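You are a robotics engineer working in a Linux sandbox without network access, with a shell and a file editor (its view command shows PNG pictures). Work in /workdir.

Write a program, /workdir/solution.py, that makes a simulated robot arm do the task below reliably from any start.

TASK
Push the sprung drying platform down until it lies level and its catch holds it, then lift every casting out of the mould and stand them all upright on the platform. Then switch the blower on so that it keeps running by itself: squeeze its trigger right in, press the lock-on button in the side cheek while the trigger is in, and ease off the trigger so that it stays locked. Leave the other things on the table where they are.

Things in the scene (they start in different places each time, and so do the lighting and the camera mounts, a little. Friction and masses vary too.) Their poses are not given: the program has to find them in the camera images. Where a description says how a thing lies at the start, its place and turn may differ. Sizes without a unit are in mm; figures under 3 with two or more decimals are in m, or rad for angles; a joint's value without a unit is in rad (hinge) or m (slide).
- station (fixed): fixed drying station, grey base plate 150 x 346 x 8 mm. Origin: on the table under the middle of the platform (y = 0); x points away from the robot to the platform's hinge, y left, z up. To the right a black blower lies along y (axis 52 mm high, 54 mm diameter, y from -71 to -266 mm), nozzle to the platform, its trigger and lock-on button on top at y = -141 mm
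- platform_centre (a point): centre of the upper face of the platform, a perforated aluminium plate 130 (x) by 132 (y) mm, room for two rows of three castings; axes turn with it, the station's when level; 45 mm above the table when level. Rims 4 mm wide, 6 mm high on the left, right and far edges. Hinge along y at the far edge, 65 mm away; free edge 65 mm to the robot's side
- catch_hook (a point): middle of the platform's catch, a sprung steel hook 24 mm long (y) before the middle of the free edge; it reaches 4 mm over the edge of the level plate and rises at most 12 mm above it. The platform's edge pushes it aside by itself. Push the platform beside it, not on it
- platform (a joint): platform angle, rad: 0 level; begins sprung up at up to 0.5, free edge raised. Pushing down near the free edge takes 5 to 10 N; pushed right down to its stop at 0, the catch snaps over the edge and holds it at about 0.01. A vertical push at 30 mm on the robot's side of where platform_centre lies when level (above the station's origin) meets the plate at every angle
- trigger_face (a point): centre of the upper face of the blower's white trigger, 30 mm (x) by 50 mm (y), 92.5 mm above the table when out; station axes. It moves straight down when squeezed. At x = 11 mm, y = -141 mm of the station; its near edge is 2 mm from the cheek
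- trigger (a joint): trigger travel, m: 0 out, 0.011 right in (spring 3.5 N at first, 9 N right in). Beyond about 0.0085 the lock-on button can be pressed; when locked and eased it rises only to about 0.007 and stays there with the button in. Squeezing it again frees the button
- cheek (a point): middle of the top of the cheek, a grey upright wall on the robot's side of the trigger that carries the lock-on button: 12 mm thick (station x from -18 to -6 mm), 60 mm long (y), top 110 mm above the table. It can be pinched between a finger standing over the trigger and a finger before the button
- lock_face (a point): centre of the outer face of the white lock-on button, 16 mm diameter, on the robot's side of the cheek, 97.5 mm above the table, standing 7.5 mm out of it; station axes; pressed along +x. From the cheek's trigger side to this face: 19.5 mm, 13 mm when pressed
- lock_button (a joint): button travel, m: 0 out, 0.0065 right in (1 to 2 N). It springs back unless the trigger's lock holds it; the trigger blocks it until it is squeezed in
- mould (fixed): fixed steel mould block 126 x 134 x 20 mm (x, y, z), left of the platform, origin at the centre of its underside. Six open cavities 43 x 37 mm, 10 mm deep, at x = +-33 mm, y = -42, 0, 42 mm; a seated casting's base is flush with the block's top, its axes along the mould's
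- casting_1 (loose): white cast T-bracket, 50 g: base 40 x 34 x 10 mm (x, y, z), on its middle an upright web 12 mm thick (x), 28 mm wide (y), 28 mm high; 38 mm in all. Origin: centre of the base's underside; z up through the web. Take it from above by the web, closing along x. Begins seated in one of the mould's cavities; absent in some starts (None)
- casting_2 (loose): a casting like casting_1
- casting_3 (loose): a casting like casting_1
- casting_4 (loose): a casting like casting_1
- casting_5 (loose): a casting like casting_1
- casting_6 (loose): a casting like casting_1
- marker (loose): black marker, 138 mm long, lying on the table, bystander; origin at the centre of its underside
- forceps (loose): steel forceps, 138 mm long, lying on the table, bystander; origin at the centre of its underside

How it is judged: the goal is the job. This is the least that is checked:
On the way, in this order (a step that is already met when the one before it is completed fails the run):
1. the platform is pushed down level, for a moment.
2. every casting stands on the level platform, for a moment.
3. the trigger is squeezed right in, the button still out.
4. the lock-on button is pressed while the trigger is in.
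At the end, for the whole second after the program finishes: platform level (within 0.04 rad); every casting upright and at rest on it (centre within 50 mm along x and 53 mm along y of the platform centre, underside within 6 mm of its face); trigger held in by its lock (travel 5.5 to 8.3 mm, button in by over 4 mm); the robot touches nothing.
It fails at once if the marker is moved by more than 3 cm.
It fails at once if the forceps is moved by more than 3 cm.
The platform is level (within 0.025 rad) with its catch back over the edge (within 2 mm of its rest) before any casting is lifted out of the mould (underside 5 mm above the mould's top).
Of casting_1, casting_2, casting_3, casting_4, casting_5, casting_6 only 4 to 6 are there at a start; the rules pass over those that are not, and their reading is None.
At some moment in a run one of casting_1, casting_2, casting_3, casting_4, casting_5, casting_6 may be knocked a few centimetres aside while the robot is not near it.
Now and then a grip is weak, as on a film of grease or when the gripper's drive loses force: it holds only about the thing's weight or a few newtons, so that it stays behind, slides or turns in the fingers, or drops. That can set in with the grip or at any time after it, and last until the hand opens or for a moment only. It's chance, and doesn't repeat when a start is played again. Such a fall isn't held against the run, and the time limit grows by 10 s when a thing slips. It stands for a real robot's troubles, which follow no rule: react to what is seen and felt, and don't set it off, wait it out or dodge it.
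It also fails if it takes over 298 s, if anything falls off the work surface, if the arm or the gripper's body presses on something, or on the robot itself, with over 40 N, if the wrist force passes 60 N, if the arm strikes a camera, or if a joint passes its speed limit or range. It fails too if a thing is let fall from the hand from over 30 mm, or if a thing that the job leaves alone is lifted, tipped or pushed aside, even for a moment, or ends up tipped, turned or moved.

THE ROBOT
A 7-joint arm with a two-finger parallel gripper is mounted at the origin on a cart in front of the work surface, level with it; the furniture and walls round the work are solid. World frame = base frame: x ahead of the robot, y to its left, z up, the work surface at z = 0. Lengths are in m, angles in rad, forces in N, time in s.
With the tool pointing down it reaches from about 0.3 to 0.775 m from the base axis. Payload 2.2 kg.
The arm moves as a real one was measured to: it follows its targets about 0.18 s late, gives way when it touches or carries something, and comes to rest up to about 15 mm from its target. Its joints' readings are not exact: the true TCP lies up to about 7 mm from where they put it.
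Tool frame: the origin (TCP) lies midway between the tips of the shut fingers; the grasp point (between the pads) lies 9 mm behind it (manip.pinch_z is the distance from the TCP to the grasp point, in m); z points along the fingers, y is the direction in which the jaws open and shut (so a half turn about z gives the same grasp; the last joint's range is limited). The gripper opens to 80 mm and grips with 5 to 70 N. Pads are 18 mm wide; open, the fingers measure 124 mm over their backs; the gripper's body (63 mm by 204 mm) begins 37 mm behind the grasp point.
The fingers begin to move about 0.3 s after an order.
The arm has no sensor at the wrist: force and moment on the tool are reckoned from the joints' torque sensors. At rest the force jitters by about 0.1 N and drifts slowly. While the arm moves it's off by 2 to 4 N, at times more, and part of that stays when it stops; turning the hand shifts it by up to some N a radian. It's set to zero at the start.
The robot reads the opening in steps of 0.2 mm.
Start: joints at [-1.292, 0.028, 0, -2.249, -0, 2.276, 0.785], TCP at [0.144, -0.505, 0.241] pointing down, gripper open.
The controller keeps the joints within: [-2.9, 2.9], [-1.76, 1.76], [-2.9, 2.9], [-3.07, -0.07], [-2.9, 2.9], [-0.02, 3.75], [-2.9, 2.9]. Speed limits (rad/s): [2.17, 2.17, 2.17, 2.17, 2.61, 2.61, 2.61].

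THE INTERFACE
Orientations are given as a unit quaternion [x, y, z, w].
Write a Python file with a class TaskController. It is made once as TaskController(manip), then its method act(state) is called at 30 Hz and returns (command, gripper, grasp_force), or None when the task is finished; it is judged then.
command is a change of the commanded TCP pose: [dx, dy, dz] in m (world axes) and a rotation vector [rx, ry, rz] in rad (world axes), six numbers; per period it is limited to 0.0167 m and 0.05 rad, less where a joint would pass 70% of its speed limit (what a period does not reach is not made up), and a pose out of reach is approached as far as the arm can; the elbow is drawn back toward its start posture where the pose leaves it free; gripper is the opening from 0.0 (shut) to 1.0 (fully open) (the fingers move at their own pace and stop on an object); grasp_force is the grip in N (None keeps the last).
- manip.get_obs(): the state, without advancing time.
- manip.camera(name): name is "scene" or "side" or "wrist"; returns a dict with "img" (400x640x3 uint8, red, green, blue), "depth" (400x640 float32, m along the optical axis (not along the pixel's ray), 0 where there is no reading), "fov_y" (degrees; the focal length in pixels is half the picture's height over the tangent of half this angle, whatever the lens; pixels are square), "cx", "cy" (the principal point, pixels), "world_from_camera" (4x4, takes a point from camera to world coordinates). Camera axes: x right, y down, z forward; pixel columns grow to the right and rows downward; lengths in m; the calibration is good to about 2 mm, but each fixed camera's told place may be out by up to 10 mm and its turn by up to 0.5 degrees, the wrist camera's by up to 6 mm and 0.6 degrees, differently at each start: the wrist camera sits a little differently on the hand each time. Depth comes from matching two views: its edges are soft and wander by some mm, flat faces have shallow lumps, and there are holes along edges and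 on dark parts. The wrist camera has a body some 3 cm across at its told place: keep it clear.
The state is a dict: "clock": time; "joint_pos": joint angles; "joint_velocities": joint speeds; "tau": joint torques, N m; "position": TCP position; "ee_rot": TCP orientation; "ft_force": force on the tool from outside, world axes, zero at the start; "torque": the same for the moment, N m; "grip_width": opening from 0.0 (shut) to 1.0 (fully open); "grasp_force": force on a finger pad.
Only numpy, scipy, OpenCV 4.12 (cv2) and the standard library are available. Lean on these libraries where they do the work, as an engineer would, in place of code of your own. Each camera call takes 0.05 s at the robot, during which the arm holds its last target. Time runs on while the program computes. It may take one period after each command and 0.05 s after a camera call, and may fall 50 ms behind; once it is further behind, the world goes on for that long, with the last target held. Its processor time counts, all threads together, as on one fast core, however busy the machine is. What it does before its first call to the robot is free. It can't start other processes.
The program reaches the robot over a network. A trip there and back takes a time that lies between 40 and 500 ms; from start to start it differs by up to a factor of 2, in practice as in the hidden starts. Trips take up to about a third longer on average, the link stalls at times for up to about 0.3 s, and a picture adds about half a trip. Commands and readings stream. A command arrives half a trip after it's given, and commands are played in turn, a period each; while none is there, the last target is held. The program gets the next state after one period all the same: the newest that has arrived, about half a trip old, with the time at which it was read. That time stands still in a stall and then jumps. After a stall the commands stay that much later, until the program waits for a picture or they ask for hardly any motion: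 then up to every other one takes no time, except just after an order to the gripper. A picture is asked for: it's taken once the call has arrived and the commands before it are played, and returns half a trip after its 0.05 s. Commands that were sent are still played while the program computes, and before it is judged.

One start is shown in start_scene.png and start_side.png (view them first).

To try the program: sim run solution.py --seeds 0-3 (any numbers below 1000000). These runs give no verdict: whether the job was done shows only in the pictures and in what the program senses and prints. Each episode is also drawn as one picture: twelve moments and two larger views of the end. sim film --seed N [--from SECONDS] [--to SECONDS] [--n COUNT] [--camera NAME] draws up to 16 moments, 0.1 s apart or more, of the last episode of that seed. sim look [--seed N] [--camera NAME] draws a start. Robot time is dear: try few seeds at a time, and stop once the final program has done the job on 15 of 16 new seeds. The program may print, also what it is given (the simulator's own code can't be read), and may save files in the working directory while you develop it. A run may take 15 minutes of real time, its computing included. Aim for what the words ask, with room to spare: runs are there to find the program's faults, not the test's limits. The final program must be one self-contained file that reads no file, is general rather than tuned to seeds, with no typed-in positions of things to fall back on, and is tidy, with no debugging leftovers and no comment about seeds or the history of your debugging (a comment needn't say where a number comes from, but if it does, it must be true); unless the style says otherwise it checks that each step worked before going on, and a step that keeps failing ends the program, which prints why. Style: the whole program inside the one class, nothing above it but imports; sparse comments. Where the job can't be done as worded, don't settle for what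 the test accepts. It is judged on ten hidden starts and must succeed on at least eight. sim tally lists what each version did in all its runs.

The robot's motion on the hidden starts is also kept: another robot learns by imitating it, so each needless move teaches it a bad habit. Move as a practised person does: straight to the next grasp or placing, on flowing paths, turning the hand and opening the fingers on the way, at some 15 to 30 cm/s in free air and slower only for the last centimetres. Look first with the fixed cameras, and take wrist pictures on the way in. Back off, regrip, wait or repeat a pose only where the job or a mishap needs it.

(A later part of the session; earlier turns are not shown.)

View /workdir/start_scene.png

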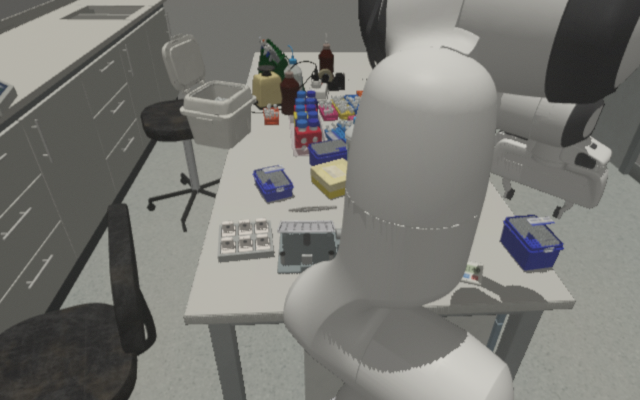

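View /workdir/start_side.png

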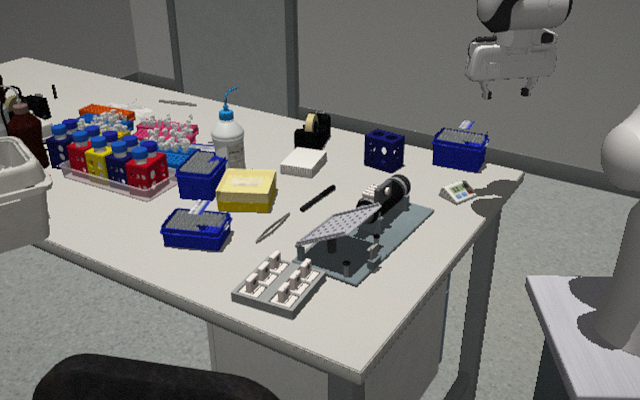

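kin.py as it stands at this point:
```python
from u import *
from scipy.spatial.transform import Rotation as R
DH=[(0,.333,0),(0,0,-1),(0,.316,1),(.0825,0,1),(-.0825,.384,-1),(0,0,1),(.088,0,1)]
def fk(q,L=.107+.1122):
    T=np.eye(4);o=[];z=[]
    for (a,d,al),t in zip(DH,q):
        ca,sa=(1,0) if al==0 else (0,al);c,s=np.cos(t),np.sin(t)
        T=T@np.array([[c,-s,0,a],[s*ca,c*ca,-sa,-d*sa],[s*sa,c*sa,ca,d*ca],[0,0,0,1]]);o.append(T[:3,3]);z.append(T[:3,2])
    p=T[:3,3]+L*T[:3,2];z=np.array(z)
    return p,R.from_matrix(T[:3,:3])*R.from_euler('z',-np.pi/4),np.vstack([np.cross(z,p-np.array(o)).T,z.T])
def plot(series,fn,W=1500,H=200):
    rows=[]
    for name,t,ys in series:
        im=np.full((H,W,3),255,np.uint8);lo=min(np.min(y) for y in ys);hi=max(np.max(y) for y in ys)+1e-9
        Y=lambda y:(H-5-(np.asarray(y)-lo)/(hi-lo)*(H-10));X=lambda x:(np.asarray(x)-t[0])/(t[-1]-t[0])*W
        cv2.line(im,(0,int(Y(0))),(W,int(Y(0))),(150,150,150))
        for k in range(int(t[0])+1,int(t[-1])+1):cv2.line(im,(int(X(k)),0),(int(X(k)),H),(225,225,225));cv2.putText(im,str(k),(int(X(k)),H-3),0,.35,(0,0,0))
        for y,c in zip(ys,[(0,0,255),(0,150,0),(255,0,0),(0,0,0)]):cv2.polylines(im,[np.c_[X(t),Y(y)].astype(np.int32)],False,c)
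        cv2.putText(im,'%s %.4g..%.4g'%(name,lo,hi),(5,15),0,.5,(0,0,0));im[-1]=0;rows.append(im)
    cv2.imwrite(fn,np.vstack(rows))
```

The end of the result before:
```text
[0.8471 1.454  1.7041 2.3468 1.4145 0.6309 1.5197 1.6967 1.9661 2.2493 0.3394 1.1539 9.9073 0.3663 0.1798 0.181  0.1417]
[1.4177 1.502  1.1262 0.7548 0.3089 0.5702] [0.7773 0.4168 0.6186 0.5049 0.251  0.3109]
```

```bash
cd /workdir; cat > solution.py <<'E'
from itertools import product

import cv2
import numpy as np
from scipy import ndimage
from scipy.optimize import least_squares
from scipy.spatial import cKDTree
from scipy.spatial.transform import Rotation


class TaskController:
    """Latches the platform, stands the castings on it and locks the blower on.

    Frames are 4x4 matrices. A hand pose is [x, y, z, tilt x, tilt y, yaw], z above the table.
    Shapes are unions of boxes [x0, x1, y0, y1, z0, z1]. The steps are generators of commands.
    """

    DT = 1 / 30
    MAX_OPENING = 0.08
    TRAVEL_Z = 0.112
    PLATFORM_Z = 0.045
    HINGE_X = 0.065
    TRIGGER_Y = -0.141
    TRIGGER_IN_Z = 0.0815
    SLOTS = [(x, y) for y in (-0.04, 0, 0.04) for x in (0.028, -0.028)]
    CAVITIES = [(x, y) for y in (-0.042, 0, 0.042) for x in (0.033, -0.033)]

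    CASTING = np.array([[-20, 20, -17, 17, 0, 10], [-6, 6, -14, 14, 0, 38]]) / 1000
    MOULD = np.array([[-63, 63, -67, 67, -20, 20]]) / 1000
    PLATE = np.array([[-65, 65, -66, 66, 41, 45], [-65, 65, 62, 66, 41, 51],
                      [-65, 65, -66, -62, 41, 51], [61, 65, -66, 66, 41, 51]]) / 1000
    BASE_AND_CHEEK = np.array([[-75, 75, -271, 75, -20, 8], [-18, -6, -171, -111, 80, 110]]) / 1000
    # Rough bounds of what is under the plate, the hinge, the catch and the blower.
    FITTINGS = np.array([[-65, 65, -66, 66, 0, 45], [60, 74, -72, 72, 0, 50], [-86, -60, -15, 15, 0, 57],
                         [-34, 34, -270, -70, 0, 84], [-27, 28, -172, -110, 0, 110]]) / 1000
    FINGER = np.array([[-9, 9, 0, 14, -17, 0], [-11, 11, 4, 26, -46, -17]]) / 1000
    PALM_CAMERA_WRIST = np.array([[-32, 32, -102, 102, -130, -46], [30, 88, -5, 38, -115, -70],
                                  [-55, 55, -55, 55, -280, -130]]) / 1000

    # Links as (a, d, alpha); stiffness and friction were fitted to recorded moves of the arm.
    LINKS = [(0, 0.333, 0), (0, 0, -90), (0, 0.316, 90), (0.0825, 0, 90),
             (-0.0825, 0.384, -90), (0, 0, 90), (0.088, 0.2192, 90)]
    JOINT_RANGE = np.array([[-2.9, -1.76, -2.9, -3.07, -2.9, -0.02, -2.9], [2.9, 1.76, 2.9, -0.07, 2.9, 3.75, 2.9]])
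    JOINT_STIFFNESS = np.diag([40, 30, 50, 25, 35, 25, 10])
    HAND_STIFFNESS = np.diag([680, 680, 680, 29, 29, 29])
    STIFFNESS_CENTRE = -0.074
    JOINT_FRICTION = np.array([0.85, 1.45, 1.3, 2.3, 1.3, 0.63, 1.4])

    def __init__(self, manip):
        self.manip = manip
        self.steps = self.job()
        self.links = [self.frame(turn=(np.radians(alpha), 0, 0)) @ self.frame((a, 0, d))
                      for a, d, alpha in self.LINKS]
        self.flange = self.frame(turn=(0, 0, -np.pi / 4))
        grid = np.mgrid[-20:21:2, -17:18, 0:39:2].reshape(3, -1).T / 1000
        self.skin = grid[abs(self.distance(grid, self.CASTING)) < 1e-6][::5]
        self.opening, self.grip = self.MAX_OPENING, 25.0
        self.camera_shift = np.zeros(3)
        self.table_z = 0.0
        self.station = self.mould = self.held = None
        self.castings, self.scenery = [], []
        self.count = 0

    def act(self, state):
        self.state = state
        try:
            return next(self.steps, None)
        except RuntimeError as reason:
            print(f"Stopped: {reason}")
            return None

    # ---- The job

    def job(self):
        self.start_servo()
        self.find_station()
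        self.calibrate_wrist_camera()
        yield from self.latch_platform()
        yield from self.load_platform()
        yield from self.lock_blower()
        if not self.all_loaded():
            yield from self.load_platform()
        print(f"Done: {len(self.castings)} castings on the platform, blower locked on")

    def latch_platform(self):
        x, y = -0.03, 0.036
        self.opening = 0.0
        yield from self.move(self.over_station(x, y, 0.19), blend=0.02)
        points = self.wrist_points()
        self.fit_station(points, self.platform_angle(points), reach=0.015)
        self.find_mould(points)
        self.update_castings(points, discover=False)
        for _ in range(3):
            self.opening = 0.0
            yield from self.move(self.over_station(x, y, 0.095), blend=0.04)
            yield from self.press(self.over_station(x, y, self.PLATFORM_Z), force=15, speed=0.09)
            yield from self.rise(0.14, clear=0.07)
            self.opening = 0.036
            first = self.next_casting()
            side = 0 if first is None else self.local(self.station, first[:3, 3])[0]
            yield from self.move(self.over_station(side, 0.115, 0.14), blend=0.002)
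            points = self.wrist_points()
            if abs(self.platform_angle(points)) < 0.025:
                self.find_mould(points)
                self.update_castings(points)
                return
            yield from self.move(self.over_station(x, y, 0.14), blend=0.01)
        raise RuntimeError("the catch does not hold the platform")

    def load_platform(self):
        failures = 0
        while failures < 6:
            casting = self.next_casting()
            if casting is None:
                yield from self.move(self.over_station(-0.013, -0.075, 0.15), blend=0.005)
                self.look()
                if self.all_loaded():
                    return
            elif (yield from self.pick(casting)) and (yield from self.place()):
                failures = 0
                continue
            failures += 1
            yield from self.survey()
        raise RuntimeError("a casting cannot be found, gripped or stood on the platform")

    def survey(self):
        """Looks over the work area from above until every casting is accounted for."""
        for x, y in ((0, 0.1), (0, -0.05), (-0.07, 0.18), (0.08, 0.03)):
            yield from self.move(self.over_station(x, y, 0.22))
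            yield from self.settle(0.01)
            self.look()
            if len(self.castings) >= self.count:
                return

    def pick(self, casting):
        grasp = self.plan_grasp(casting)
        if grasp is None:
            return False
        pose, self.opening, width = grasp
        yield from self.move(self.at_height(self.backed_off(pose), self.TRAVEL_Z), blend=0.01)
        self.look()
        casting = min(self.castings, key=lambda c: self.gap(c, casting) + self.is_loaded(c) * 0.03, default=None)
        grasp = None if casting is None else self.plan_grasp(casting)
        if grasp is None:
            return False
        pose, self.opening, width = grasp
        yield from self.move(self.at_height(self.backed_off(pose), self.TRAVEL_Z), blend=0.01)
        bumped = self.force_guard(12)
        blocked = ((yield from self.move(self.backed_off(pose), blend=0.025, stop=bumped))
                   or (yield from self.move(pose, speed=0.08, stop=bumped))
                   or (yield from self.settle(0.004, stop=bumped)))
        if not blocked:
            yield from self.close_fingers(25)
            if abs(self.width() - width) < 0.007:
                self.held = np.linalg.inv(self.hand_frame(self.pose())) @ casting
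                self.held_width = self.width()
                self.castings = [c for c in self.castings if c is not casting]
                if not (yield from self.rise(self.TRAVEL_Z, clear=0.08, stop=self.dropped)):
                    return True
                self.castings.append(casting)
            yield from self.release(grasp[1])
        yield from self.rise(self.TRAVEL_Z)
        return False

    def place(self):
        """Sets the held casting down; true if it now stands on the platform."""
        for _ in range(4):
            pose, target = self.plan_placing()
            if (yield from self.move(self.at_height(pose, self.TRAVEL_Z), blend=0.005, stop=self.dropped)):
                break
            self.look()
            pose, target = self.plan_placing()
            bumped = self.force_guard(8)

            def mishap():
                return bumped() or self.dropped()

            blocked = ((yield from self.move(self.at_height(pose, self.TRAVEL_Z), blend=0.008, stop=self.dropped))
                       or (yield from self.move(self.at_height(pose, pose[2] + 0.012), blend=0.012, stop=mishap))
                       or (yield from self.settle(0.003, axes=2, stop=mishap))
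                       or (yield from self.move(self.at_height(pose, pose[2] - 0.002), speed=0.06, stop=mishap))
                       or (yield from self.settle(0.004, stop=mishap)))
            if self.dropped():
                break
            if self.pose()[2] < pose[2] + (0.004 if blocked else 0.005):
                self.castings.append(target)
                yield from self.release(self.held_width + 0.02)
                yield from self.rise(self.TRAVEL_Z)
                return self.is_loaded(target)
            yield from self.rise(0.18)
            yield from self.move(self.over_station(0, -0.06, 0.18))
            yield from self.settle(0.01)
            self.look()
        else:
            raise RuntimeError("something keeps blocking the casting's way down")
        self.held, self.opening = None, 0.036
        yield from self.rise(self.TRAVEL_Z)
        return False

    def lock_blower(self):
        def at_cheek(z):
            return self.over_station(-0.013, self.TRIGGER_Y, z)

        for _ in range(4):
            self.opening = 0.04
            yield from self.move(at_cheek(0.135), blend=0.005)
            self.fit_station(self.wrist_points())
            yield from self.move(at_cheek(0.1), speed=0.12, blend=0.012)
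            if (yield from self.press(at_cheek(self.TRIGGER_IN_Z), force=12, speed=0.06)):
                yield from self.close_fingers(30)
                if self.width() < 0.015:
                    # A light pinch keeps the button in while the fingers slide up off the trigger.
                    self.grip = 6.0
                    eased = self.pose()[2] + 0.004
                    yield from self.move(at_cheek(0.125), speed=0.08, stop=lambda: self.pose()[2] > eased)
                yield from self.release(0.04)
            yield from self.rise(0.17, clear=0.13)
            yield from self.move(self.over_station(-0.013, -0.065, 0.18))
            yield from self.settle(0.01)
            if 0.005 < self.trigger_travel(self.look()) < 0.009:
                return
        raise RuntimeError("the blower's trigger does not stay locked")

    # ---- Planning

    def is_loaded(self, casting):
        x, y, z = self.local(self.station, casting[:3, 3])
        return abs(x) < 0.047 and abs(y) < 0.05 and abs(z - self.PLATFORM_Z) < 0.004 and casting[2, 2] > 0.994

    def all_loaded(self):
        return len(self.castings) >= self.count and all(map(self.is_loaded, self.castings))

    def free_slots(self, castings):
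        slots = [self.station @ self.frame((x, y, self.PLATFORM_Z)) for x, y in self.SLOTS]
        taken = self.skins(castings)
        room = np.array([[-0.02, 0.02, -0.017, 0.017, 0, 0.05], [-0.033, 0.033, -0.01, 0.01, 0.015, 0.05]])
        return [s for s in slots if not (self.distance(self.local(s, taken), room) < 0.001).any()]

    def next_casting(self):
        waiting = [c for c in self.castings if not self.is_loaded(c)]
        loaded = [c for c in self.castings if self.is_loaded(c)]
        if len(self.free_slots(loaded)) < len(waiting):
            return max(loaded, key=lambda c: len(self.free_slots([o for o in loaded if o is not c])), default=None)
        return min(waiting, key=lambda c: self.local(self.mould, c[:3, 3]) @ (0.1, 1, -5), default=None)

    def plan_grasp(self, casting):
        """The hand pose, opening and expected width of the best free grasp on the web, or None."""
        obstacles = self.obstacles([c for c in self.castings if c is not casting])
        options = []
        for quarter, lean in product(range(4), np.radians(np.arange(-120, 121, 10))):
            turn = Rotation.from_euler("ZXY", (quarter * np.pi / 2, np.pi, lean)).as_rotvec()
            hand = casting @ self.frame((0, 0, 0.026 if lean else 0.024), turn)
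            if hand[2, 2] < -0.66 and abs(hand[2, 1]) < 0.6:
                pose = self.hand_pose(hand)
                cost = 2 * abs(lean) + (quarter % 2 == 0) + 0.2 * abs(pose[5] - self.over_station(0, 0, 0)[5])
                options += [(cost + 100 * back - 20 * slack, hand, back, slack, 0.012 if quarter % 2 else 0.028)
                            for back, slack in product((0, 0.004, 0.008), (0.02, 0.01))]
        for _, hand, back, slack, width in sorted(options, key=lambda o: o[0]):
            hand = hand @ self.frame((0, 0, self.manip.pinch_z - back))
            if self.hand_fits(hand, width + slack, obstacles):
                return self.hand_pose(hand), width + slack, width
        return None

    def plan_placing(self):
        """The hand pose and the casting's frame for a slot or, failing that, a spot to regrip it."""
        obstacles = self.obstacles(self.castings)
        here = self.hand_frame(self.goal) @ self.held
        slots = sorted(self.free_slots(self.castings),
                       key=lambda s: self.local(self.station, s[:3, 3])[1] + 0.2 * self.gap(s, here))
        for spots, spare_lean in ((slots, 0.0), (self.table_spots(obstacles), 0.7)):
            for spot in spots:
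                poses = [self.hand_pose(spot @ self.frame(turn=(0, 0, half)) @ np.linalg.inv(self.held))
                         for half in (0, np.pi)]
                for pose in sorted(poses, key=lambda p: abs(p[5] - self.goal[5])):
                    # What the hand cannot level is left to the casting, which rocks onto its base.
                    tilt = np.linalg.norm(pose[3:5])
                    if tilt > 0.8 + spare_lean:
                        continue
                    pose[3:5] *= 0.8 / max(tilt, 0.8)
                    pose[2] += spot[2, 3] - self.skins([self.hand_frame(pose) @ self.held])[:, 2].min()
                    if self.hand_fits(self.hand_frame(pose), self.held_width + 0.02, obstacles):
                        return pose, spot
        raise RuntimeError("there is no room to set the casting down")

    def table_spots(self, obstacles):
        low = obstacles[:, 2] < 0.004
        table, things = cKDTree(obstacles[low, :2]), cKDTree(obstacles[~low, :2])
        grid = self.mould[:2, 3] + np.mgrid[-0.2:0.2:0.015, -0.2:0.2:0.015].reshape(2, -1).T
        patch = np.mgrid[-1:2, -1:2].reshape(2, -1).T * 0.045
        grid = grid[(table.query(grid[:, None] + patch)[0].max(1) < 0.012) & (things.query(grid)[0] > 0.06)]
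        for xy in sorted(grid, key=lambda p: np.linalg.norm(p - self.mould[:2, 3]) + 0.3 * np.linalg.norm(p))[:12]:
            for yaw in self.yaw(self.station) + np.radians((0, 45, -45, 90)):
                yield self.frame((*xy, 0), (0, 0, yaw))

    def obstacles(self, castings):
        return np.vstack(self.scenery[-4:] + [self.skins(castings)])

    def hand_shape(self, opening):
        finger = self.FINGER + np.array([0, 0, 1, 1, 0, 0]) * opening / 2
        return np.vstack([finger, finger[:, [0, 1, 3, 2, 4, 5]] * (1, 1, -1, -1, 1, 1), self.PALM_CAMERA_WRIST])

    def hand_fits(self, hand, opening, obstacles):
        points, shape = self.local(hand, obstacles), self.hand_shape(opening)
        points = points[points[:, 2] < 0.005]
        hits = (self.distance(points, shape[:4]) < 0.001) | (self.distance(points, shape[4:]) < 0.005)
        return hits.sum() < 3 and self.reachable(hand)

    def reachable(self, hand):
        bearing = np.arctan2(hand[1, 3], hand[0, 3])
        joints = np.array([bearing, 0.4, 0, -2.1, 0, 2.5, bearing + np.pi / 4 - self.hand_pose(hand)[5]])
        for _ in range(20):
            tool, jacobian = self.kinematics(joints)
            error = self.twist(tool, hand)
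            if np.linalg.norm(error) < 0.002:
                return True
            joints = np.clip(joints + np.clip(np.linalg.pinv(jacobian) @ error, -0.4, 0.4),
                             self.JOINT_RANGE[0] + 0.2, self.JOINT_RANGE[1] - (0.2, 0.2, 0.2, 0.8, 0.2, 0.2, 0.2))
        return False

    # ---- Seeing

    def find_station(self):
        """Matches a height map from the fixed cameras against the station's relief."""
        cell, corner, size = 0.007, np.array([0.1, -0.75]), (110, 215)
        heights = np.full(size, -1, np.float32)
        for name in ("side", "scene"):
            shot = self.manip.camera(name)
            points = self.world(shot["world_from_camera"], self.unproject(shot, shot["depth"])[shot["depth"] > 0])
            points = points[(points[:, 2] > -0.03) & (points[:, 2] < 0.16)]
            index = np.floor((points[:, :2] - corner) / cell).astype(int)
            inside = ((index >= 0) & (index < size)).all(1)
            z = points[inside, 2].astype(np.float32)
            np.maximum.at(heights, tuple(index[inside].T), z - np.median(z[z < 0.025]))
        levels = np.arange(0, 0.121, 0.02, dtype=np.float32)
        layers = [np.clip(1 - abs(heights - level) / 0.02, 0, 1) for level in levels]
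        u, v = np.mgrid[-42:43, -42:43] * cell
        best = -np.inf
        for yaw in np.radians(np.arange(-90, 91, 6)):
            x, y = np.cos(yaw) * u + np.sin(yaw) * v, np.cos(yaw) * v - np.sin(yaw) * u
            relief = np.select(
                [(abs(x - 0.004) < 0.022) & (abs(y - self.TRIGGER_Y) < 0.03),
                 (abs(x) < 0.027) & (y < -0.071) & (y > -0.266),
                 (x > -0.052) & (x < self.HINGE_X) & (abs(y) < 0.066),
                 (abs(x) < 0.075) & (y > -0.271) & (y < 0.075),
                 (abs(x) < 0.1) & (y > -0.29) & (y < 0.075)],
                [0.1, 0.052 + np.sqrt(abs(0.027 ** 2 - x ** 2)), self.PLATFORM_Z + 0.45 * (self.HINGE_X - x), 0.008, 0],
                np.nan)
            score = 0
            for level, layer in zip(levels, layers):
                weight = np.where((relief < 0.02) & (level == 0), 0.25, 1)
                kernel = np.nan_to_num(weight * (1 - np.minimum(abs(relief - level) / 0.02, 2)))
                score = score + cv2.filter2D(layer, -1, kernel.astype(np.float32), borderType=cv2.BORDER_CONSTANT)
            if score.max() > best:
                best = score.max()
                xy = corner + (np.array(np.unravel_index(score.argmax(), size)) + 0.5) * cell
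                self.station = self.frame((*xy, 0), (0, 0, yaw))
        if best < 50:
            raise RuntimeError("the station is not in view")

    def calibrate_wrist_camera(self):
        """Finds the camera's true place on the hand from the faces of the open finger pads."""
        def densest(values):
            values = np.sort(values)
            start = values[np.argmax(np.searchsorted(values, values + 0.0015) - np.arange(len(values)))]
            return np.median(values[abs(values - start - 0.00075) < 0.0012])

        shot = self.manip.camera("wrist")
        self.mount = np.linalg.inv(self.hand_frame(self.pose())) @ shot["world_from_camera"]
        x, y, z = self.world(self.mount, self.unproject(shot, shot["depth"])[shot["depth"] > 0]).T
        pads = (abs(x) < 0.018) & (abs(abs(y) - 0.045) < 0.015) & (z > -0.027) & (z < 0.008)
        ledge = densest(z[pads])
        pads &= (z > ledge + 0.002) & (z < ledge + 0.014)
        front = densest(x[pads])
        pads &= x < front - 0.002
        middle = (np.median(y[pads & (y > 0)]) + np.median(y[pads & (y < 0)])) / 2
        self.camera_shift = np.array([0.0085 - front, -middle, -0.017 - ledge])

    def wrist_points(self):
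        """A wrist picture as world points, without the hand and levelled on the table."""
        self.shot = shot = self.manip.camera("wrist")
        self.hand = shot["world_from_camera"] @ np.linalg.inv(self.mount)
        mount = self.frame(self.camera_shift) @ self.mount
        self.depth = cv2.medianBlur(shot["depth"], 3)
        jump = cv2.morphologyEx(self.depth, cv2.MORPH_GRADIENT, np.ones((3, 3)))
        sound = ((jump < 0.035 * self.depth) & (self.depth > 0.06) & (self.depth < 0.5))[::2, ::2]
        points = self.world(mount, self.unproject(shot, self.depth, 2)[sound])
        keep = points[:, 2] > 0.004
        keep[~keep] = self.distance(points[~keep], self.hand_shape(self.width())) > 0.002
        if self.held is None:
            keep &= (points[:, 2] > 0.006) | (abs(points[:, 0]) > 0.016) | (abs(points[:, 1]) > 0.07)
        points = self.world(self.hand, points[keep])

        tcp = self.hand[:3, 3]
        table = points[abs(points[:, 2] - self.table_z) < 0.015][::12]
        outside = self.distance(self.local(self.station, table * (1, 1, 0)), self.BASE_AND_CHEEK[:1]) > 0.015
        table = table[outside]
        if len(table) < 50:
            raise RuntimeError("the wrist camera does not see the table")
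        design = np.c_[table[:, :2] - tcp[:2], np.ones(len(table))]
        slope_x, slope_y, self.table_z = least_squares(
            lambda p: design @ p - table[:, 2], (0, 0, np.median(table[:, 2])), lambda p: design.copy(),
            loss="cauchy", f_scale=0.0015, x_scale=(10, 10, 1)).x
        level = self.frame(tcp - (0, 0, self.table_z), (-slope_y, slope_x, 0)) @ self.frame(-tcp)
        self.hand = level @ self.hand
        self.camera = self.hand @ mount
        points = self.world(level, points)
        return points[points[:, 2] > -0.004]

    def look(self):
        points = self.wrist_points()
        if self.held is not None:
            casting = self.find_held(points)
            points = points[self.distance(self.local(casting, points), self.CASTING) > 0.005]
        self.fit_station(points)
        self.update_castings(points)
        return points

    def platform_angle(self, points):
        x, y, z = self.local(self.station, points).T
        plate = (x > -0.045) & (x < 0.02) & (abs(y) < 0.056) & (z > 0.035) & (z < 0.115)
        if plate.sum() < 30:
            raise RuntimeError("the wrist camera does not see the platform")
        return np.median(np.arctan2(z[plate] - self.PLATFORM_Z, self.HINGE_X - x[plate]))

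    def trigger_travel(self, points):
        x, y, z = self.local(self.station, points).T
        face = (abs(x - 0.011) < 0.011) & (abs(y - self.TRIGGER_Y) < 0.021) & (abs(z - 0.088) < 0.012)
        if face.sum() < 10:
            raise RuntimeError("the wrist camera does not see the trigger")
        return 0.0925 - np.median(z[face])

    def fit_station(self, points, angle=0.01, reach=0.004):
        hinge = np.array([self.HINGE_X, 0, self.PLATFORM_Z - 0.002])
        plate = self.frame(hinge, (0, angle, 0)) @ self.frame(-hinge)

        def surface(p):
            return np.minimum(self.distance(p, self.BASE_AND_CHEEK), self.distance(self.local(plate, p), self.PLATE))

        x, y, z = self.local(self.station, points).T
        edges = (abs(x) > 0.061 - reach) | (abs(abs(y) - 0.068) < 0.008 + reach) | (z > 0.1)
        fittings = ((x > 0.064) & (z > 0.01)) | ((x < -0.055) & (abs(y) < 0.018))
        points = points[edges & ~fittings & (z > 0.003) & (abs(x) < 0.1) & (y < 0.076 + reach)]
        self.station = self.fit(self.station, points, surface, reach, axes=[0, 1, 5], most=1200)

    def find_mould(self, points):
        x, y, z = self.local(self.station, points).T
        top = points[(abs(z - 0.02) < 0.002) & (abs(x) < 0.15) & (y > 0.075) & (y < 0.3)]
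        top = max(self.clusters(top), key=len, default=[])
        if len(top) < 300:
            raise RuntimeError("the mould is not in view")
        _, _, degrees = cv2.minAreaRect(top[:, :2].astype(np.float32))
        yaw = self.yaw(self.station)
        mould = self.frame(turn=(0, 0, yaw + (np.radians(degrees) - yaw + np.pi / 4) % (np.pi / 2) - np.pi / 4))
        low, high = np.percentile(self.local(mould, top), (0.5, 99.5), axis=0)
        mould = mould @ self.frame(((low[0] + high[0]) / 2, low[1] + self.MOULD[0, 3], 0))
        self.mould = self.fit(mould, points[abs(z - 0.017) < 0.005], lambda p: self.distance(p, self.MOULD),
                              0.005, axes=[0, 1, 5], most=1200)

    def update_castings(self, points, discover=True):
        """Follows the known castings, forgets those that are gone and searches what is left over."""
        x, y, z = self.local(self.station, points).T
        loose = points[(z > 0.004) & (abs(x) < 0.2) & (y > -0.22) & (y < 0.36)]
        loose = loose[self.distance(self.local(self.mould, loose), self.MOULD) > 0.0035]
        for shape in (self.FITTINGS, self.BASE_AND_CHEEK, self.PLATE):
            loose = loose[self.distance(self.local(self.station, loose), shape) > 0.0035]
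        seats = [self.mould @ self.frame((x, y, 0.01)) for x, y in self.CAVITIES]
        found = []
        for index, casting in enumerate(self.castings + seats):
            known = index < len(self.castings)
            if any(self.gap(casting, other) < 0.02 for other in found):
                continue
            seen, missing = self.evidence(casting)
            if seen > 0.1:
                casting = self.fit_casting(casting, loose, 0.005)
                seen, missing = self.evidence(casting)
            if missing < 0.06 and (known or seen > 0.2):
                found.append(casting)
                loose = loose[self.distance(self.local(casting, loose), self.CASTING) > 0.004]
        for lump in self.clusters(loose) if discover else []:
            while self.may_be_casting(lump):
                casting = self.recognise(lump)
                if casting is None:
                    break
                found = [c for c in found if self.gap(c, casting) > 0.018] + [casting]
                lump = lump[self.distance(self.local(casting, lump), self.CASTING) > 0.004]
        self.castings = found
        self.count = min(max(self.count, len(found), 4), len(seats))
        scenery = points[::3]
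        for casting in found:
            scenery = scenery[self.distance(self.local(casting, scenery), self.CASTING) > 0.004]
        if discover:
            self.scenery.append(scenery)

    def may_be_casting(self, lump):
        if len(lump) < 60 or lump[:, 2].max() < 0.026 or not 0.02 < np.ptp(lump[:, :2], axis=0).max() < 0.13:
            return False
        rows, columns, _ = self.project(lump)
        colour = np.median(self.shot["img"][rows, columns], axis=0)
        return colour.min() > max(0.7 * colour.max(), 30)

    def recognise(self, lump):
        """Tries a casting standing and lying either way on the highest part of a lump of points."""
        peak = lump[np.argsort(lump[:, 2])[-5]]
        lump = lump[np.linalg.norm(lump[:, :2] - peak[:2], axis=1) < 0.045]
        crest = lump[lump[:, 2] > peak[2] - 0.012]
        crest = min(self.clusters(crest), key=lambda c: np.linalg.norm(c - peak, axis=1).min())
        guesses = []
        for rest, yaw in product(((0, 0), (96, 0), (0, 116)), range(0, 360, 20)):
            guess = self.frame(turn=Rotation.from_euler("xyz", (*rest, yaw), degrees=True).as_rotvec())
            skin = self.skins([guess])
            skin = skin[skin[:, 2] > skin[:, 2].max() - 0.012]
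            guess[:3, 3] = (crest.max(0) + crest.min(0) - skin.max(0) - skin.min(0)) / 2
            guesses.append(guess)
        return self.best_fit(guesses, lump)

    def find_held(self, points):
        """Measures how the casting sits in the fingers and returns its frame in the picture."""
        casting = self.hand @ self.held
        points = points[(np.linalg.norm(points - self.hand[:3, 3], axis=1) < 0.045)
                        & (points[:, 2] > self.hand[2, 3] - 0.028)]
        fitted = self.fit(casting, points, self.casting_surface, 0.006, axes=[1, 2, 3])
        seen, missing = self.evidence(fitted)
        if seen < 0.08 or missing > 0.04:
            pads = np.array([0, 0, -self.manip.pinch_z])
            guesses = [self.hand @ self.frame(pads + (0, 0, slide), (0, swing, 0)) @ self.frame(-pads) @ self.held
                       for slide, swing in product((0, 0.007, 0.014), np.arange(-1.5, 1.6, 0.25))]
            fitted = self.best_fit(guesses, points, axes=[1, 2, 3], least_seen=0.06)
        if fitted is None:
            return casting
        self.held = np.linalg.inv(self.hand) @ fitted
        return fitted

    def best_fit(self, guesses, points, axes=range(6), least_seen=0.17):
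        def score(casting, tolerance):
            explained = np.mean(abs(self.casting_surface(self.local(casting, points))) < tolerance)
            return explained - 3 * self.evidence(casting)[1]

        if len(points) < 30:
            return None
        fits = [self.fit(self.fit(guess, points, self.casting_surface, 0.012, axes), points,
                         self.casting_surface, 0.003, axes)
                for guess in sorted(guesses, key=lambda c: -score(c, 0.004))[:8]]
        best = max(fits, key=lambda c: score(c, 0.0015))
        seen, missing = self.evidence(best)
        return best if seen > least_seen and missing < 0.05 and score(best, 0.0015) > 0.45 else None

    def fit_casting(self, casting, points, reach):
        """Refines a casting's frame, keeping it upright unless the picture says otherwise."""
        free = self.fit(casting, points, self.casting_surface, reach)
        if free[2, 2] < 0.996:
            return free
        upright = self.frame(self.world(free, np.array([0, 0, 0.03])) - (0, 0, 0.03), (0, 0, self.yaw(free)))
        return upright

    def fit(self, frame, points, surface, reach, axes=range(6), most=300):
        """Moves a frame along some of its six axes until the points within reach lie on its surface."""
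        points = self.local(frame, points)
        points = points[abs(surface(points)) < reach]
        if len(points) < 25:
            return frame
        points = points[::len(points) // most + 1]
        basis = np.diag([0.001, 0.001, 0.001, 0.02, 0.02, 0.02])[list(axes)]

        def residuals(p):
            return np.r_[1000 * surface(self.local(self.frame(*(p @ basis).reshape(2, 3)), points)), 0.3 * p]

        best = least_squares(residuals, np.zeros(len(basis)), loss="soft_l1", f_scale=0.7, x_scale=3,
                             ftol=0.003, max_nfev=12).x
        return frame @ self.frame(*(best @ basis).reshape(2, 3))

    def evidence(self, casting):
        """The shares of a casting's surface that the last picture confirms and that it sees through."""
        rows, columns, expected = self.project(self.skins([casting]))
        height, width = self.depth.shape
        inside = (rows > 2) & (rows < height - 3) & (columns > 2) & (columns < width - 3)
        rows, columns, expected = rows[inside], columns[inside], expected[inside]
        nearest = np.min([self.depth[rows + i, columns + j] for i, j in product((-3, 0, 3), repeat=2)], axis=0)
        seen = abs(self.depth[rows, columns] - expected) < 0.003
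        return seen.sum() / len(self.skin), (nearest > expected + 0.003).sum() / len(self.skin)

    def project(self, points):
        x, y, z = self.local(self.camera, points).T
        scale = self.focal_length(self.shot) / np.maximum(z, 0.001)
        return np.rint(y * scale + self.shot["cy"]).astype(int), np.rint(x * scale + self.shot["cx"]).astype(int), z

    def unproject(self, shot, depth, step=1):
        rows, columns = np.ogrid[:depth.shape[0]:step, :depth.shape[1]:step]
        z = depth[::step, ::step]
        scale = z / self.focal_length(shot)
        return np.dstack([(columns - shot["cx"]) * scale, (rows - shot["cy"]) * scale, z])

    @staticmethod
    def focal_length(shot):
        return len(shot["depth"]) / 2 / np.tan(np.radians(shot["fov_y"]) / 2)

    @staticmethod
    def clusters(points):
        if not len(points):
            return []
        cells = ((points[:, :2] - points[:, :2].min(0)) / 0.003).astype(int)
        grid = np.zeros(cells.max(0) + 1, bool)
        grid[tuple(cells.T)] = True
        labels, count = ndimage.label(grid, np.ones((3, 3)))
        labels = labels[tuple(cells.T)]
        return [points[labels == label] for label in range(1, count + 1)]

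    # ---- Moving

    def start_servo(self):
        self.goal = self.reference = self.pose()
        self.commanded = self.hand_frame(self.goal)
        self.legs = []
        self.expected = self.goal.copy()
        self.history = [self.goal] * 5
        self.sliding, self.trim = np.zeros(7), np.zeros(6)
        self.touching = False

    def tick(self):
        """One command: the sum of the overlapping legs, plus what it takes to overcome joint friction."""
        self.legs = [(span, phase + rate, rate) for span, phase, rate in self.legs if phase + rate < 1]
        before = self.hand_frame(self.reference)
        self.reference = self.goal - sum(span * (1 + np.cos(np.pi * phase)) / 2 for span, phase, _ in self.legs)
        target = self.hand_frame(self.reference)

        # Errors count against where the lagging arm should be by now, and only while it is slow.
        self.history = self.history[1:] + [self.reference]
        advance = 0.25 * (self.history[0] - self.expected)
        self.expected = self.expected + advance
        calm = 1 / (1 + (np.linalg.norm(advance * (1, 1, 1, 0.2, 0.2, 0.2)) / self.DT / 0.04) ** 2)
        error = self.twist(self.hand_frame(self.pose()), self.hand_frame(self.expected))
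        bound = np.array([1, 1, 1, 5, 5, 5]) * 0.004
        error = np.clip(error, -bound, bound) * calm * (not self.touching)
        self.trim = np.clip(self.trim * (0.9 + 0.1 * calm) + 0.07 * error, -2 * bound, 2 * bound)

        tool, jacobian = self.kinematics(self.state["joint_pos"])
        wanted = np.linalg.pinv(jacobian) @ (self.twist(before, target) + 0.1 * error)
        self.sliding = np.clip(self.sliding + np.clip(wanted / 0.002, -0.5, 0.5), -1, 1)
        sprung = jacobian.copy()
        sprung[:3] += np.cross(jacobian[3:].T, tool[:3, 2] * self.STIFFNESS_CENTRE).T
        stiffness = self.JOINT_STIFFNESS + sprung.T @ self.HAND_STIFFNESS @ sprung
        lead = jacobian @ np.linalg.solve(stiffness, self.JOINT_FRICTION * self.sliding) + self.trim
        lead[2] += self.table_z

        command = self.twist(self.commanded, self.shifted(target, lead))
        command /= max(1, np.linalg.norm(command[:3]) / 0.016, np.linalg.norm(command[3:]) / 0.049)
        self.commanded = self.shifted(self.commanded, command)
        return command, self.opening / self.MAX_OPENING, self.grip

    def move(self, pose, speed=0.3, blend=0.0, stop=None):
        """Starts a leg and returns `blend` short of its end, so the next flows on; true if stopped."""
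        span = pose - self.goal
        length = np.linalg.norm(span[:3])
        duration = max(np.pi / 2 * max(length / speed, np.linalg.norm(span[3:]) / 1.3), 1.8 * length ** 0.5, 0.1)
        self.legs.append((span, 0, self.DT / duration))
        self.goal = pose
        while np.linalg.norm((self.goal - self.reference) * (1, 1, 1, 0.1, 0.1, 0.1)) > blend:
            yield self.tick()
            if stop and stop():
                self.halt()
                return True
        return False

    def settle(self, tolerance, axes=3, stop=None):
        for _ in range(30):
            if np.linalg.norm((self.goal - self.pose())[:axes]) < tolerance:
                break
            yield self.tick()
            if stop and stop():
                self.halt()
                return True
        return False

    def halt(self):
        self.goal, self.legs = self.reference, []

    def rise(self, z, clear=0.095, stop=None):
        """Lifts the hand towards z and returns once it is past the height that is clear of things."""
        stopped = yield from self.move(self.at_height(self.goal, z), blend=z - clear, stop=stop)
        self.touching = False
        return stopped

    def press(self, pose, force, speed):
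        """Pushes down until the fingers rest on a stop at the pose's height; true if they do."""
        firm, excessive = self.force_guard(force), self.force_guard(32)
        heights = []

        def bottomed():
            heights.append(self.pose()[2])
            return firm() and len(heights) > 3 and max(heights[-3:]) < pose[2] + 0.002 and np.ptp(heights[-3:]) < 0.0003

        self.touching = True
        for depth, pace, blend in ((force / 800, speed, 0.003), (0.05, 0.03, 0)):
            if (yield from self.move(self.at_height(pose, pose[2] - depth), pace, blend,
                                     stop=lambda: bottomed() or excessive())):
                break
        return self.pose()[2] < pose[2] + 0.004

    def close_fingers(self, force):
        self.opening, self.grip = 0.0, force
        widths = {}
        start = self.width()
        for _ in range(50):
            yield self.tick()
            widths[self.state["clock"]] = self.width()
            if self.width() < start - 0.003:
                self.touching = True
                if len(widths) > 3 and np.ptp(list(widths.values())[-3:]) < 0.0003:
                    return

    def release(self, opening):
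        self.held, self.opening, self.touching = None, opening, True
        clear = min(self.width() + 0.006, opening - 0.002)
        for _ in range(60):
            yield self.tick()
            if self.width() > clear:
                return
        raise RuntimeError("the fingers do not open")

    def force_guard(self, limit):
        rest = self.state["ft_force"][2]
        return lambda: self.state["ft_force"][2] - rest > limit

    def dropped(self):
        return self.width() < 0.006

    def width(self):
        return self.state["grip_width"] * self.MAX_OPENING

    def pose(self):
        return self.hand_pose(self.frame(self.state["position"] - (0, 0, self.table_z),
                                         Rotation.from_quat(self.state["ee_rot"]).as_rotvec()))

    def kinematics(self, joints):
        frames = [np.eye(4)]
        for link, angle in zip(self.links, joints):
            frames.append(frames[-1] @ link @ self.frame(turn=(0, 0, angle)))
        axes, origins = np.array(frames)[1:, :3, 2], np.array(frames)[1:, :3, 3]
        return frames[-1] @ self.flange, np.vstack([np.cross(axes, origins[-1] - origins).T, axes.T])

    # ---- Geometry

    def over_station(self, x, y, z):
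        """The hand pointing down, closing along the station's x, its camera on the mould's side."""
        return self.hand_pose(self.station @ self.hand_frame(np.array([x, y, z, 0, 0, np.pi / 2])))

    def backed_off(self, pose):
        return np.r_[pose[:3] - 0.025 * self.hand_frame(pose)[:3, 2], pose[3:]]

    @staticmethod
    def at_height(pose, z):
        return np.r_[pose[:2], z, pose[3:]]

    def hand_frame(self, pose):
        return self.frame(pose[:3], (*pose[3:5], 0)) @ self.frame(turn=(0, 0, pose[5])) * (1, -1, -1, 1)

    def hand_pose(self, frame):
        axis = np.array([frame[1, 2], -frame[0, 2], 0])
        tilt = axis / np.sinc(np.arccos(np.clip(-frame[2, 2], -0.999, 1)) / np.pi)
        yaw = self.yaw(self.frame(turn=-tilt) @ frame)
        # The yaw is unwrapped about the middle of the last joint's range.
        middle = np.arctan2(frame[1, 3], frame[0, 3]) + np.pi / 4
        return np.r_[frame[:3, 3], tilt[:2], middle + (yaw - middle + np.pi) % (2 * np.pi) - np.pi]

    def skins(self, castings):
        return np.vstack([np.empty((0, 3))] + [self.world(c, self.skin) for c in castings])

    def casting_surface(self, points):
        return self.distance(points, self.CASTING)

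    def shifted(self, frame, twist):
        return self.frame(frame[:3, 3] + twist[:3], twist[3:]) @ self.frame(-frame[:3, 3]) @ frame

    @staticmethod
    def twist(start, end):
        return np.r_[end[:3, 3] - start[:3, 3], Rotation.from_matrix(end[:3, :3] @ start[:3, :3].T).as_rotvec()]

    @staticmethod
    def gap(casting, other):
        return np.linalg.norm((casting - other) @ (0, 0, 0.015, 1))

    @staticmethod
    def distance(points, boxes):
        """Signed distance from each point to a union of boxes."""
        points = np.ascontiguousarray(points.T)
        out = np.maximum(boxes[:, ::2, None] - points, points - boxes[:, 1::2, None])
        return (np.sqrt((np.maximum(out, 0) ** 2).sum(1)) + np.minimum(out.max(1), 0)).min(0)

    @staticmethod
    def frame(origin=(0, 0, 0), turn=(0, 0, 0)):
        frame = np.eye(4)
        frame[:3, :3], frame[:3, 3] = cv2.Rodrigues(np.array(turn, float))[0], origin
        return frame

    @staticmethod
    def yaw(frame):
        return np.arctan2(frame[1, 0], frame[0, 0])

    @staticmethod
    def local(frame, points):
        return (points - frame[:3, 3]) @ frame[:3, :3]

    @staticmethod
    def world(frame, points):
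        return points @ frame[:3, :3].T + frame[:3, 3]
E
cat > off.py <<'E'
from kin import *
import time
from solution import TaskController as T
np.set_printoptions(precision=1,suppress=True,linewidth=200)
class M:
    pinch_z=.0088
    def camera(s,n):return s.d[n]
def d(F):return np.r_[F[:3,3]*1e3,np.degrees(T.yaw(F)),np.degrees(np.arccos(min(1,F[2,2])))]
def topv(c,p):
    q=c.local(c.station,p);q=q[(abs(q[:,0])<.12)&(abs(q[:,1])<.28)];q=q[np.argsort(q[:,2])];a=np.zeros((240,560,3),np.uint8)
    a[((.12-q[:,0])*1e3).astype(int),((.28-q[:,1])*1e3).astype(int)]=cv2.applyColorMap(np.clip(q[:,2]/.12*255,0,255).astype(np.uint8)[:,None],cv2.COLORMAP_TURBO)[:,0]
    for b in np.vstack([c.PLATE[:1],c.BASE_AND_CHEEK])*1e3:cv2.rectangle(a,(int(280-b[2]),int(120-b[0])),(int(280-b[3]),int(120-b[1])),(255,255,255))
    return a
if __name__=='__main__':
 cols=[]
 for f in sorted(glob.glob('d/ex_*')):
  log,pics,b=pickle.load(open(f,'rb'));m=M();m.d=pickle.load(open(f.replace('ex_','cap_'),'rb'));c=T(m);c.state=m.d['st'];c.start_servo()
  t=time.process_time();c.find_station();c.calibrate_wrist_camera();print(f,d(c.station),c.camera_shift*1e3,time.process_time()-t);ims=[]
  for p in pics[1:]:
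    if p['n'][:3]=='pre':continue
    m.d={'wrist':p};c.state=p['st'];t=time.process_time()
    if p['n'][:4]=='over':
        P=c.wrist_points();a=c.platform_angle(P);c.fit_station(P,a,.015);c.find_mould(P);c.update_castings(P,False);print(a,d(c.mould))
    elif p['n']=='mould_mv':
        P=c.wrist_points();c.find_mould(P);c.update_castings(P);print(c.platform_angle(P),d(c.mould))
    else:P=c.look()
    print('%9s'%p['n'],'%.3f'%(time.process_time()-t),d(c.station),'%.1f'%(c.table_z*1e3),len(c.castings))
    if p['n'] in('over','mould','mlow'):
        for k in c.castings:print('            ',d(np.linalg.inv(c.mould)@k),np.array(c.evidence(k))*100)
    if p['n']=='trig':print(c.trigger_travel(P))
    if p['n'][-2:]!='mv':ims.append(topv(c,P))
  t=time.process_time();print(c.plan_grasp(c.next_casting()),time.process_time()-t);t=time.process_time();c.tick();print(time.process_time()-t)
  cols.append(np.vstack(ims))
 cv2.imwrite('a.png',np.hstack(cols))
E
OMP_NUM_THREADS=1 python3 off.py
```

View /workdir/a.png

```text
d/ex_490714.pkl [ 481.5 -186.5    0.   -48.     0. ] [ 2.8 -2.3  3. ] 0.355752293
0.4575327702752487 [605.5 -88.5   0.  -39.4   0. ]
  over_mv 0.026 [ 480.8 -185.6    0.   -44.6    0. ] 1.8 3
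0.46662007862231775 [605.9 -88.2   0.  -38.8   0. ]
     over 0.023 [ 479.9 -185.2    0.   -44.3    0. ] 1.8 3
             [ 32.8 -41.8   9.8   0.7   0. ] [35.6  1.2]
             [-32.4 -42.1   9.9  -0.8   0. ] [30.8  1.1]
             [33.  -1.1  9.7 -1.2  0. ] [40.8  0.5]
0.008822552521867475 [606.2 -87.9   0.  -39.3   0. ]
 mould_mv 0.027 [ 479.9 -185.2    0.   -44.3    0. ] 2.1 4
    mould 0.026 [ 477.5 -181.7    0.   -42.8    0. ] 2.1 4
             [ 33.6 -43.6   9.7  -1.    0. ] [38.   0.5]
             [-32.  -43.9   9.8   3.9   0. ] [36.3  0.4]
             [33.5 -1.9  9.8  1.6  0. ] [38.7  0.2]
             [33.4 42.7  9.8 -1.8  0. ] [36.4  1.9]
  mlow_mv 0.025 [ 476.5 -179.5    0.   -42.9    0. ] 2.1 4
     mlow 0.024 [ 475.8 -178.8    0.   -42.9    0. ] 2.0 4
             [ 33.4 -42.3   9.8  -0.1   0. ] [35.9  1.1]
             [-33.4 -42.9   9.5   4.2   0. ] [28.4  1.1]
             [33.1 -0.7  9.9 -0.3  0. ] [36.6  1.1]
             [32.8 43.4  9.8  0.   0. ] [35.   2.8]
  plat_mv 0.018 [ 474.4 -179.7    0.   -42.9    0. ] 2.0 4
     plat 0.017 [ 474.3 -179.8    0.   -42.9    0. ] 2.0 4
  trig_mv 0.014 [ 473.1 -179.2    0.   -42.5    0. ] 1.6 4
     trig 0.013 [ 472.8 -179.1    0.   -42.5    0. ] 1.6 4
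-0.00017350837578573863
(array([ 0.6, -0.1,  0. , -0. , -0. ,  1. ]), 0.032, 0.012) 0.007747716999999987
0.0006612799999999863
d/ex_508408.pkl [ 530.5 -270.5    0.   -30.     0. ] [1.9 3.9 2.2] 0.33950768899999995
0.4443931194658242 [ 580.  -107.7    0.   -29.4    0. ]
  over_mv 0.033 [ 535.9 -259.1    0.   -28.8    0. ] 2.5 6
0.4481218543896195 [ 582.2 -108.9    0.   -28.5    0. ]
     over 0.035 [ 537.8 -253.9    0.   -28.7    0. ] 2.6 6
             [ 30.1 -41.5   9.7  -1.8   0. ] [31.2  1.1]
             [-34.5 -41.2   9.8   1.3   0. ] [37.3  0.7]
             [30.2 -0.1  9.5 -0.6  0. ] [33.3  0.5]
             [-34.4   0.3   9.8  -0.2   0. ] [40.5  1.1]
             [32.7 40.9  9.4  0.1  0. ] [20.7  0. ]
             [-34.3  40.9   9.6   0.4   0. ] [36.1  0. ]
0.007315198651525538 [ 583.6 -108.2    0.   -28.9    0. ]
 mould_mv 0.138 [ 537.8 -253.9    0.   -28.7    0. ] 2.7 6
    mould 0.031 [ 535.5 -251.1    0.   -27.     0. ] 2.7 6
             [ 31.3 -43.8   9.6   2.5   0. ] [34.7  0. ]
             [-34.2 -44.3   9.7   0.7   0. ] [37.1  0.2]
             [30.8 -2.1  9.7  0.5  0. ] [31.   0.4]
             [-34.4  -3.    9.7   0.5   0. ] [34.5  0.4]
             [30.9 39.7  9.7 -0.2  0. ] [33.8  0. ]
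             [-34.7  38.5   9.8  -0.3   0. ] [35.7  0.7]
  mlow_mv 0.031 [ 532.8 -248.6    0.   -26.9    0. ] 2.5 6
     mlow 0.029 [ 530.6 -247.2    0.   -26.8    0. ] 2.4 6
             [ 30.8 -42.5   9.6   1.7   0. ] [31.7  1.1]
             [-34.1 -43.3   9.6   1.5   0. ] [34.   0.5]
             [30.4 -1.1  9.7  1.3  0. ] [33.6  2.8]
             [-34.5  -1.7   9.7   0.9   0. ] [35.2  1.4]
             [30.1 40.2  9.7  0.1  0. ] [34.7  2.8]
             [-34.9  39.1   9.8   0.1   0. ] [34.3  3. ]
  plat_mv 0.018 [ 528.5 -248.     0.   -26.7    0. ] 2.7 6
     plat 0.018 [ 528.2 -248.4    0.   -26.7    0. ] 2.8 6
  trig_mv 0.017 [ 526.4 -248.2    0.   -26.3    0. ] 2.7 6
     trig 0.015 [ 526.4 -248.3    0.   -26.4    0. ] 2.7 6
9.118478323395796e-05
(array([ 0.5, -0.1,  0. , -0. , -0. ,  1.1]), 0.032, 0.012) 0.007877197000000002
0.0006431399999999865
d/ex_514594.pkl [ 530.5 -214.5    0.   -42.     0. ] [ 4.2 -0.7  0.2] 0.3516632449999999
0.4761465077600769 [ 640.8 -100.1    0.   -49.8    0. ]
  over_mv 0.030 [ 532.6 -209.9    0.   -42.7    0. ] 1.6 5
0.48429643383069926 [ 641.2 -100.9    0.   -49.8    0. ]
     over 0.028 [ 531.9 -209.1    0.   -42.4    0. ] 1.8 5
             [ 32.9 -44.7   9.8   0.8   0. ] [36.8  0. ]
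             [-32.3 -41.3   9.8  -1.1   0. ] [31.5  1.6]
             [-32.3  -0.1   9.9   1.6   0. ] [32.2  0.2]
             [32.6 41.3  9.9  0.7  0. ] [41.7  0. ]
             [-34.9  41.5   9.8  -1.    0. ] [26.8  0.2]
0.009675846060386475 [641.4 -99.7   0.  -49.4   0. ]
 mould_mv 0.029 [ 531.9 -209.1    0.   -42.4    0. ] 2.2 5
    mould 0.027 [ 530.6 -206.8    0.   -42.2    0. ] 2.3 5
             [ 33.1 -44.1   9.9  -1.1   0. ] [38.5  0.2]
             [-32.5 -43.5   9.8  -0.7   0. ] [33.8  0.2]
             [-33.8  -2.    9.9  -0.2   0. ] [33.5  0.2]
             [33.5 38.9  9.8 -0.9  0. ] [38.2  0.4]
             [-33.3  42.5   9.9  -1.5   0. ] [35.6  1.1]
  mlow_mv 0.027 [ 530.3 -205.4    0.   -41.9    0. ] 2.3 5
     mlow 0.023 [ 530.8 -205.7    0.   -41.9    0. ] 2.2 5
             [ 32.7 -43.    9.9  -0.1   0. ] [38.9  0.5]
             [-32.4 -42.7   9.9  -0.5   0. ] [31.2  1.4]
             [-34.3  -0.6   9.9  -0.7   0. ] [34.9  1.2]
             [33.  40.   9.9  0.3  0. ] [34.   1.6]
             [-34.5  43.    9.9   2.5   0. ] [31.5  4. ]
  plat_mv 0.015 [ 529.2 -206.     0.   -41.9    0. ] 2.2 5
     plat 0.015 [ 529.2 -206.1    0.   -41.9    0. ] 2.2 5
  trig_mv 0.015 [ 528.  -205.6    0.   -41.4    0. ] 1.8 5
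     trig 0.014 [ 528.  -205.8    0.   -41.5    0. ] 1.8 5
-0.000276653093507509
(array([ 0.6, -0.1,  0. , -0. , -0. ,  0.7]), 0.032, 0.012) 0.007167636999999782
0.000619369999999897
```

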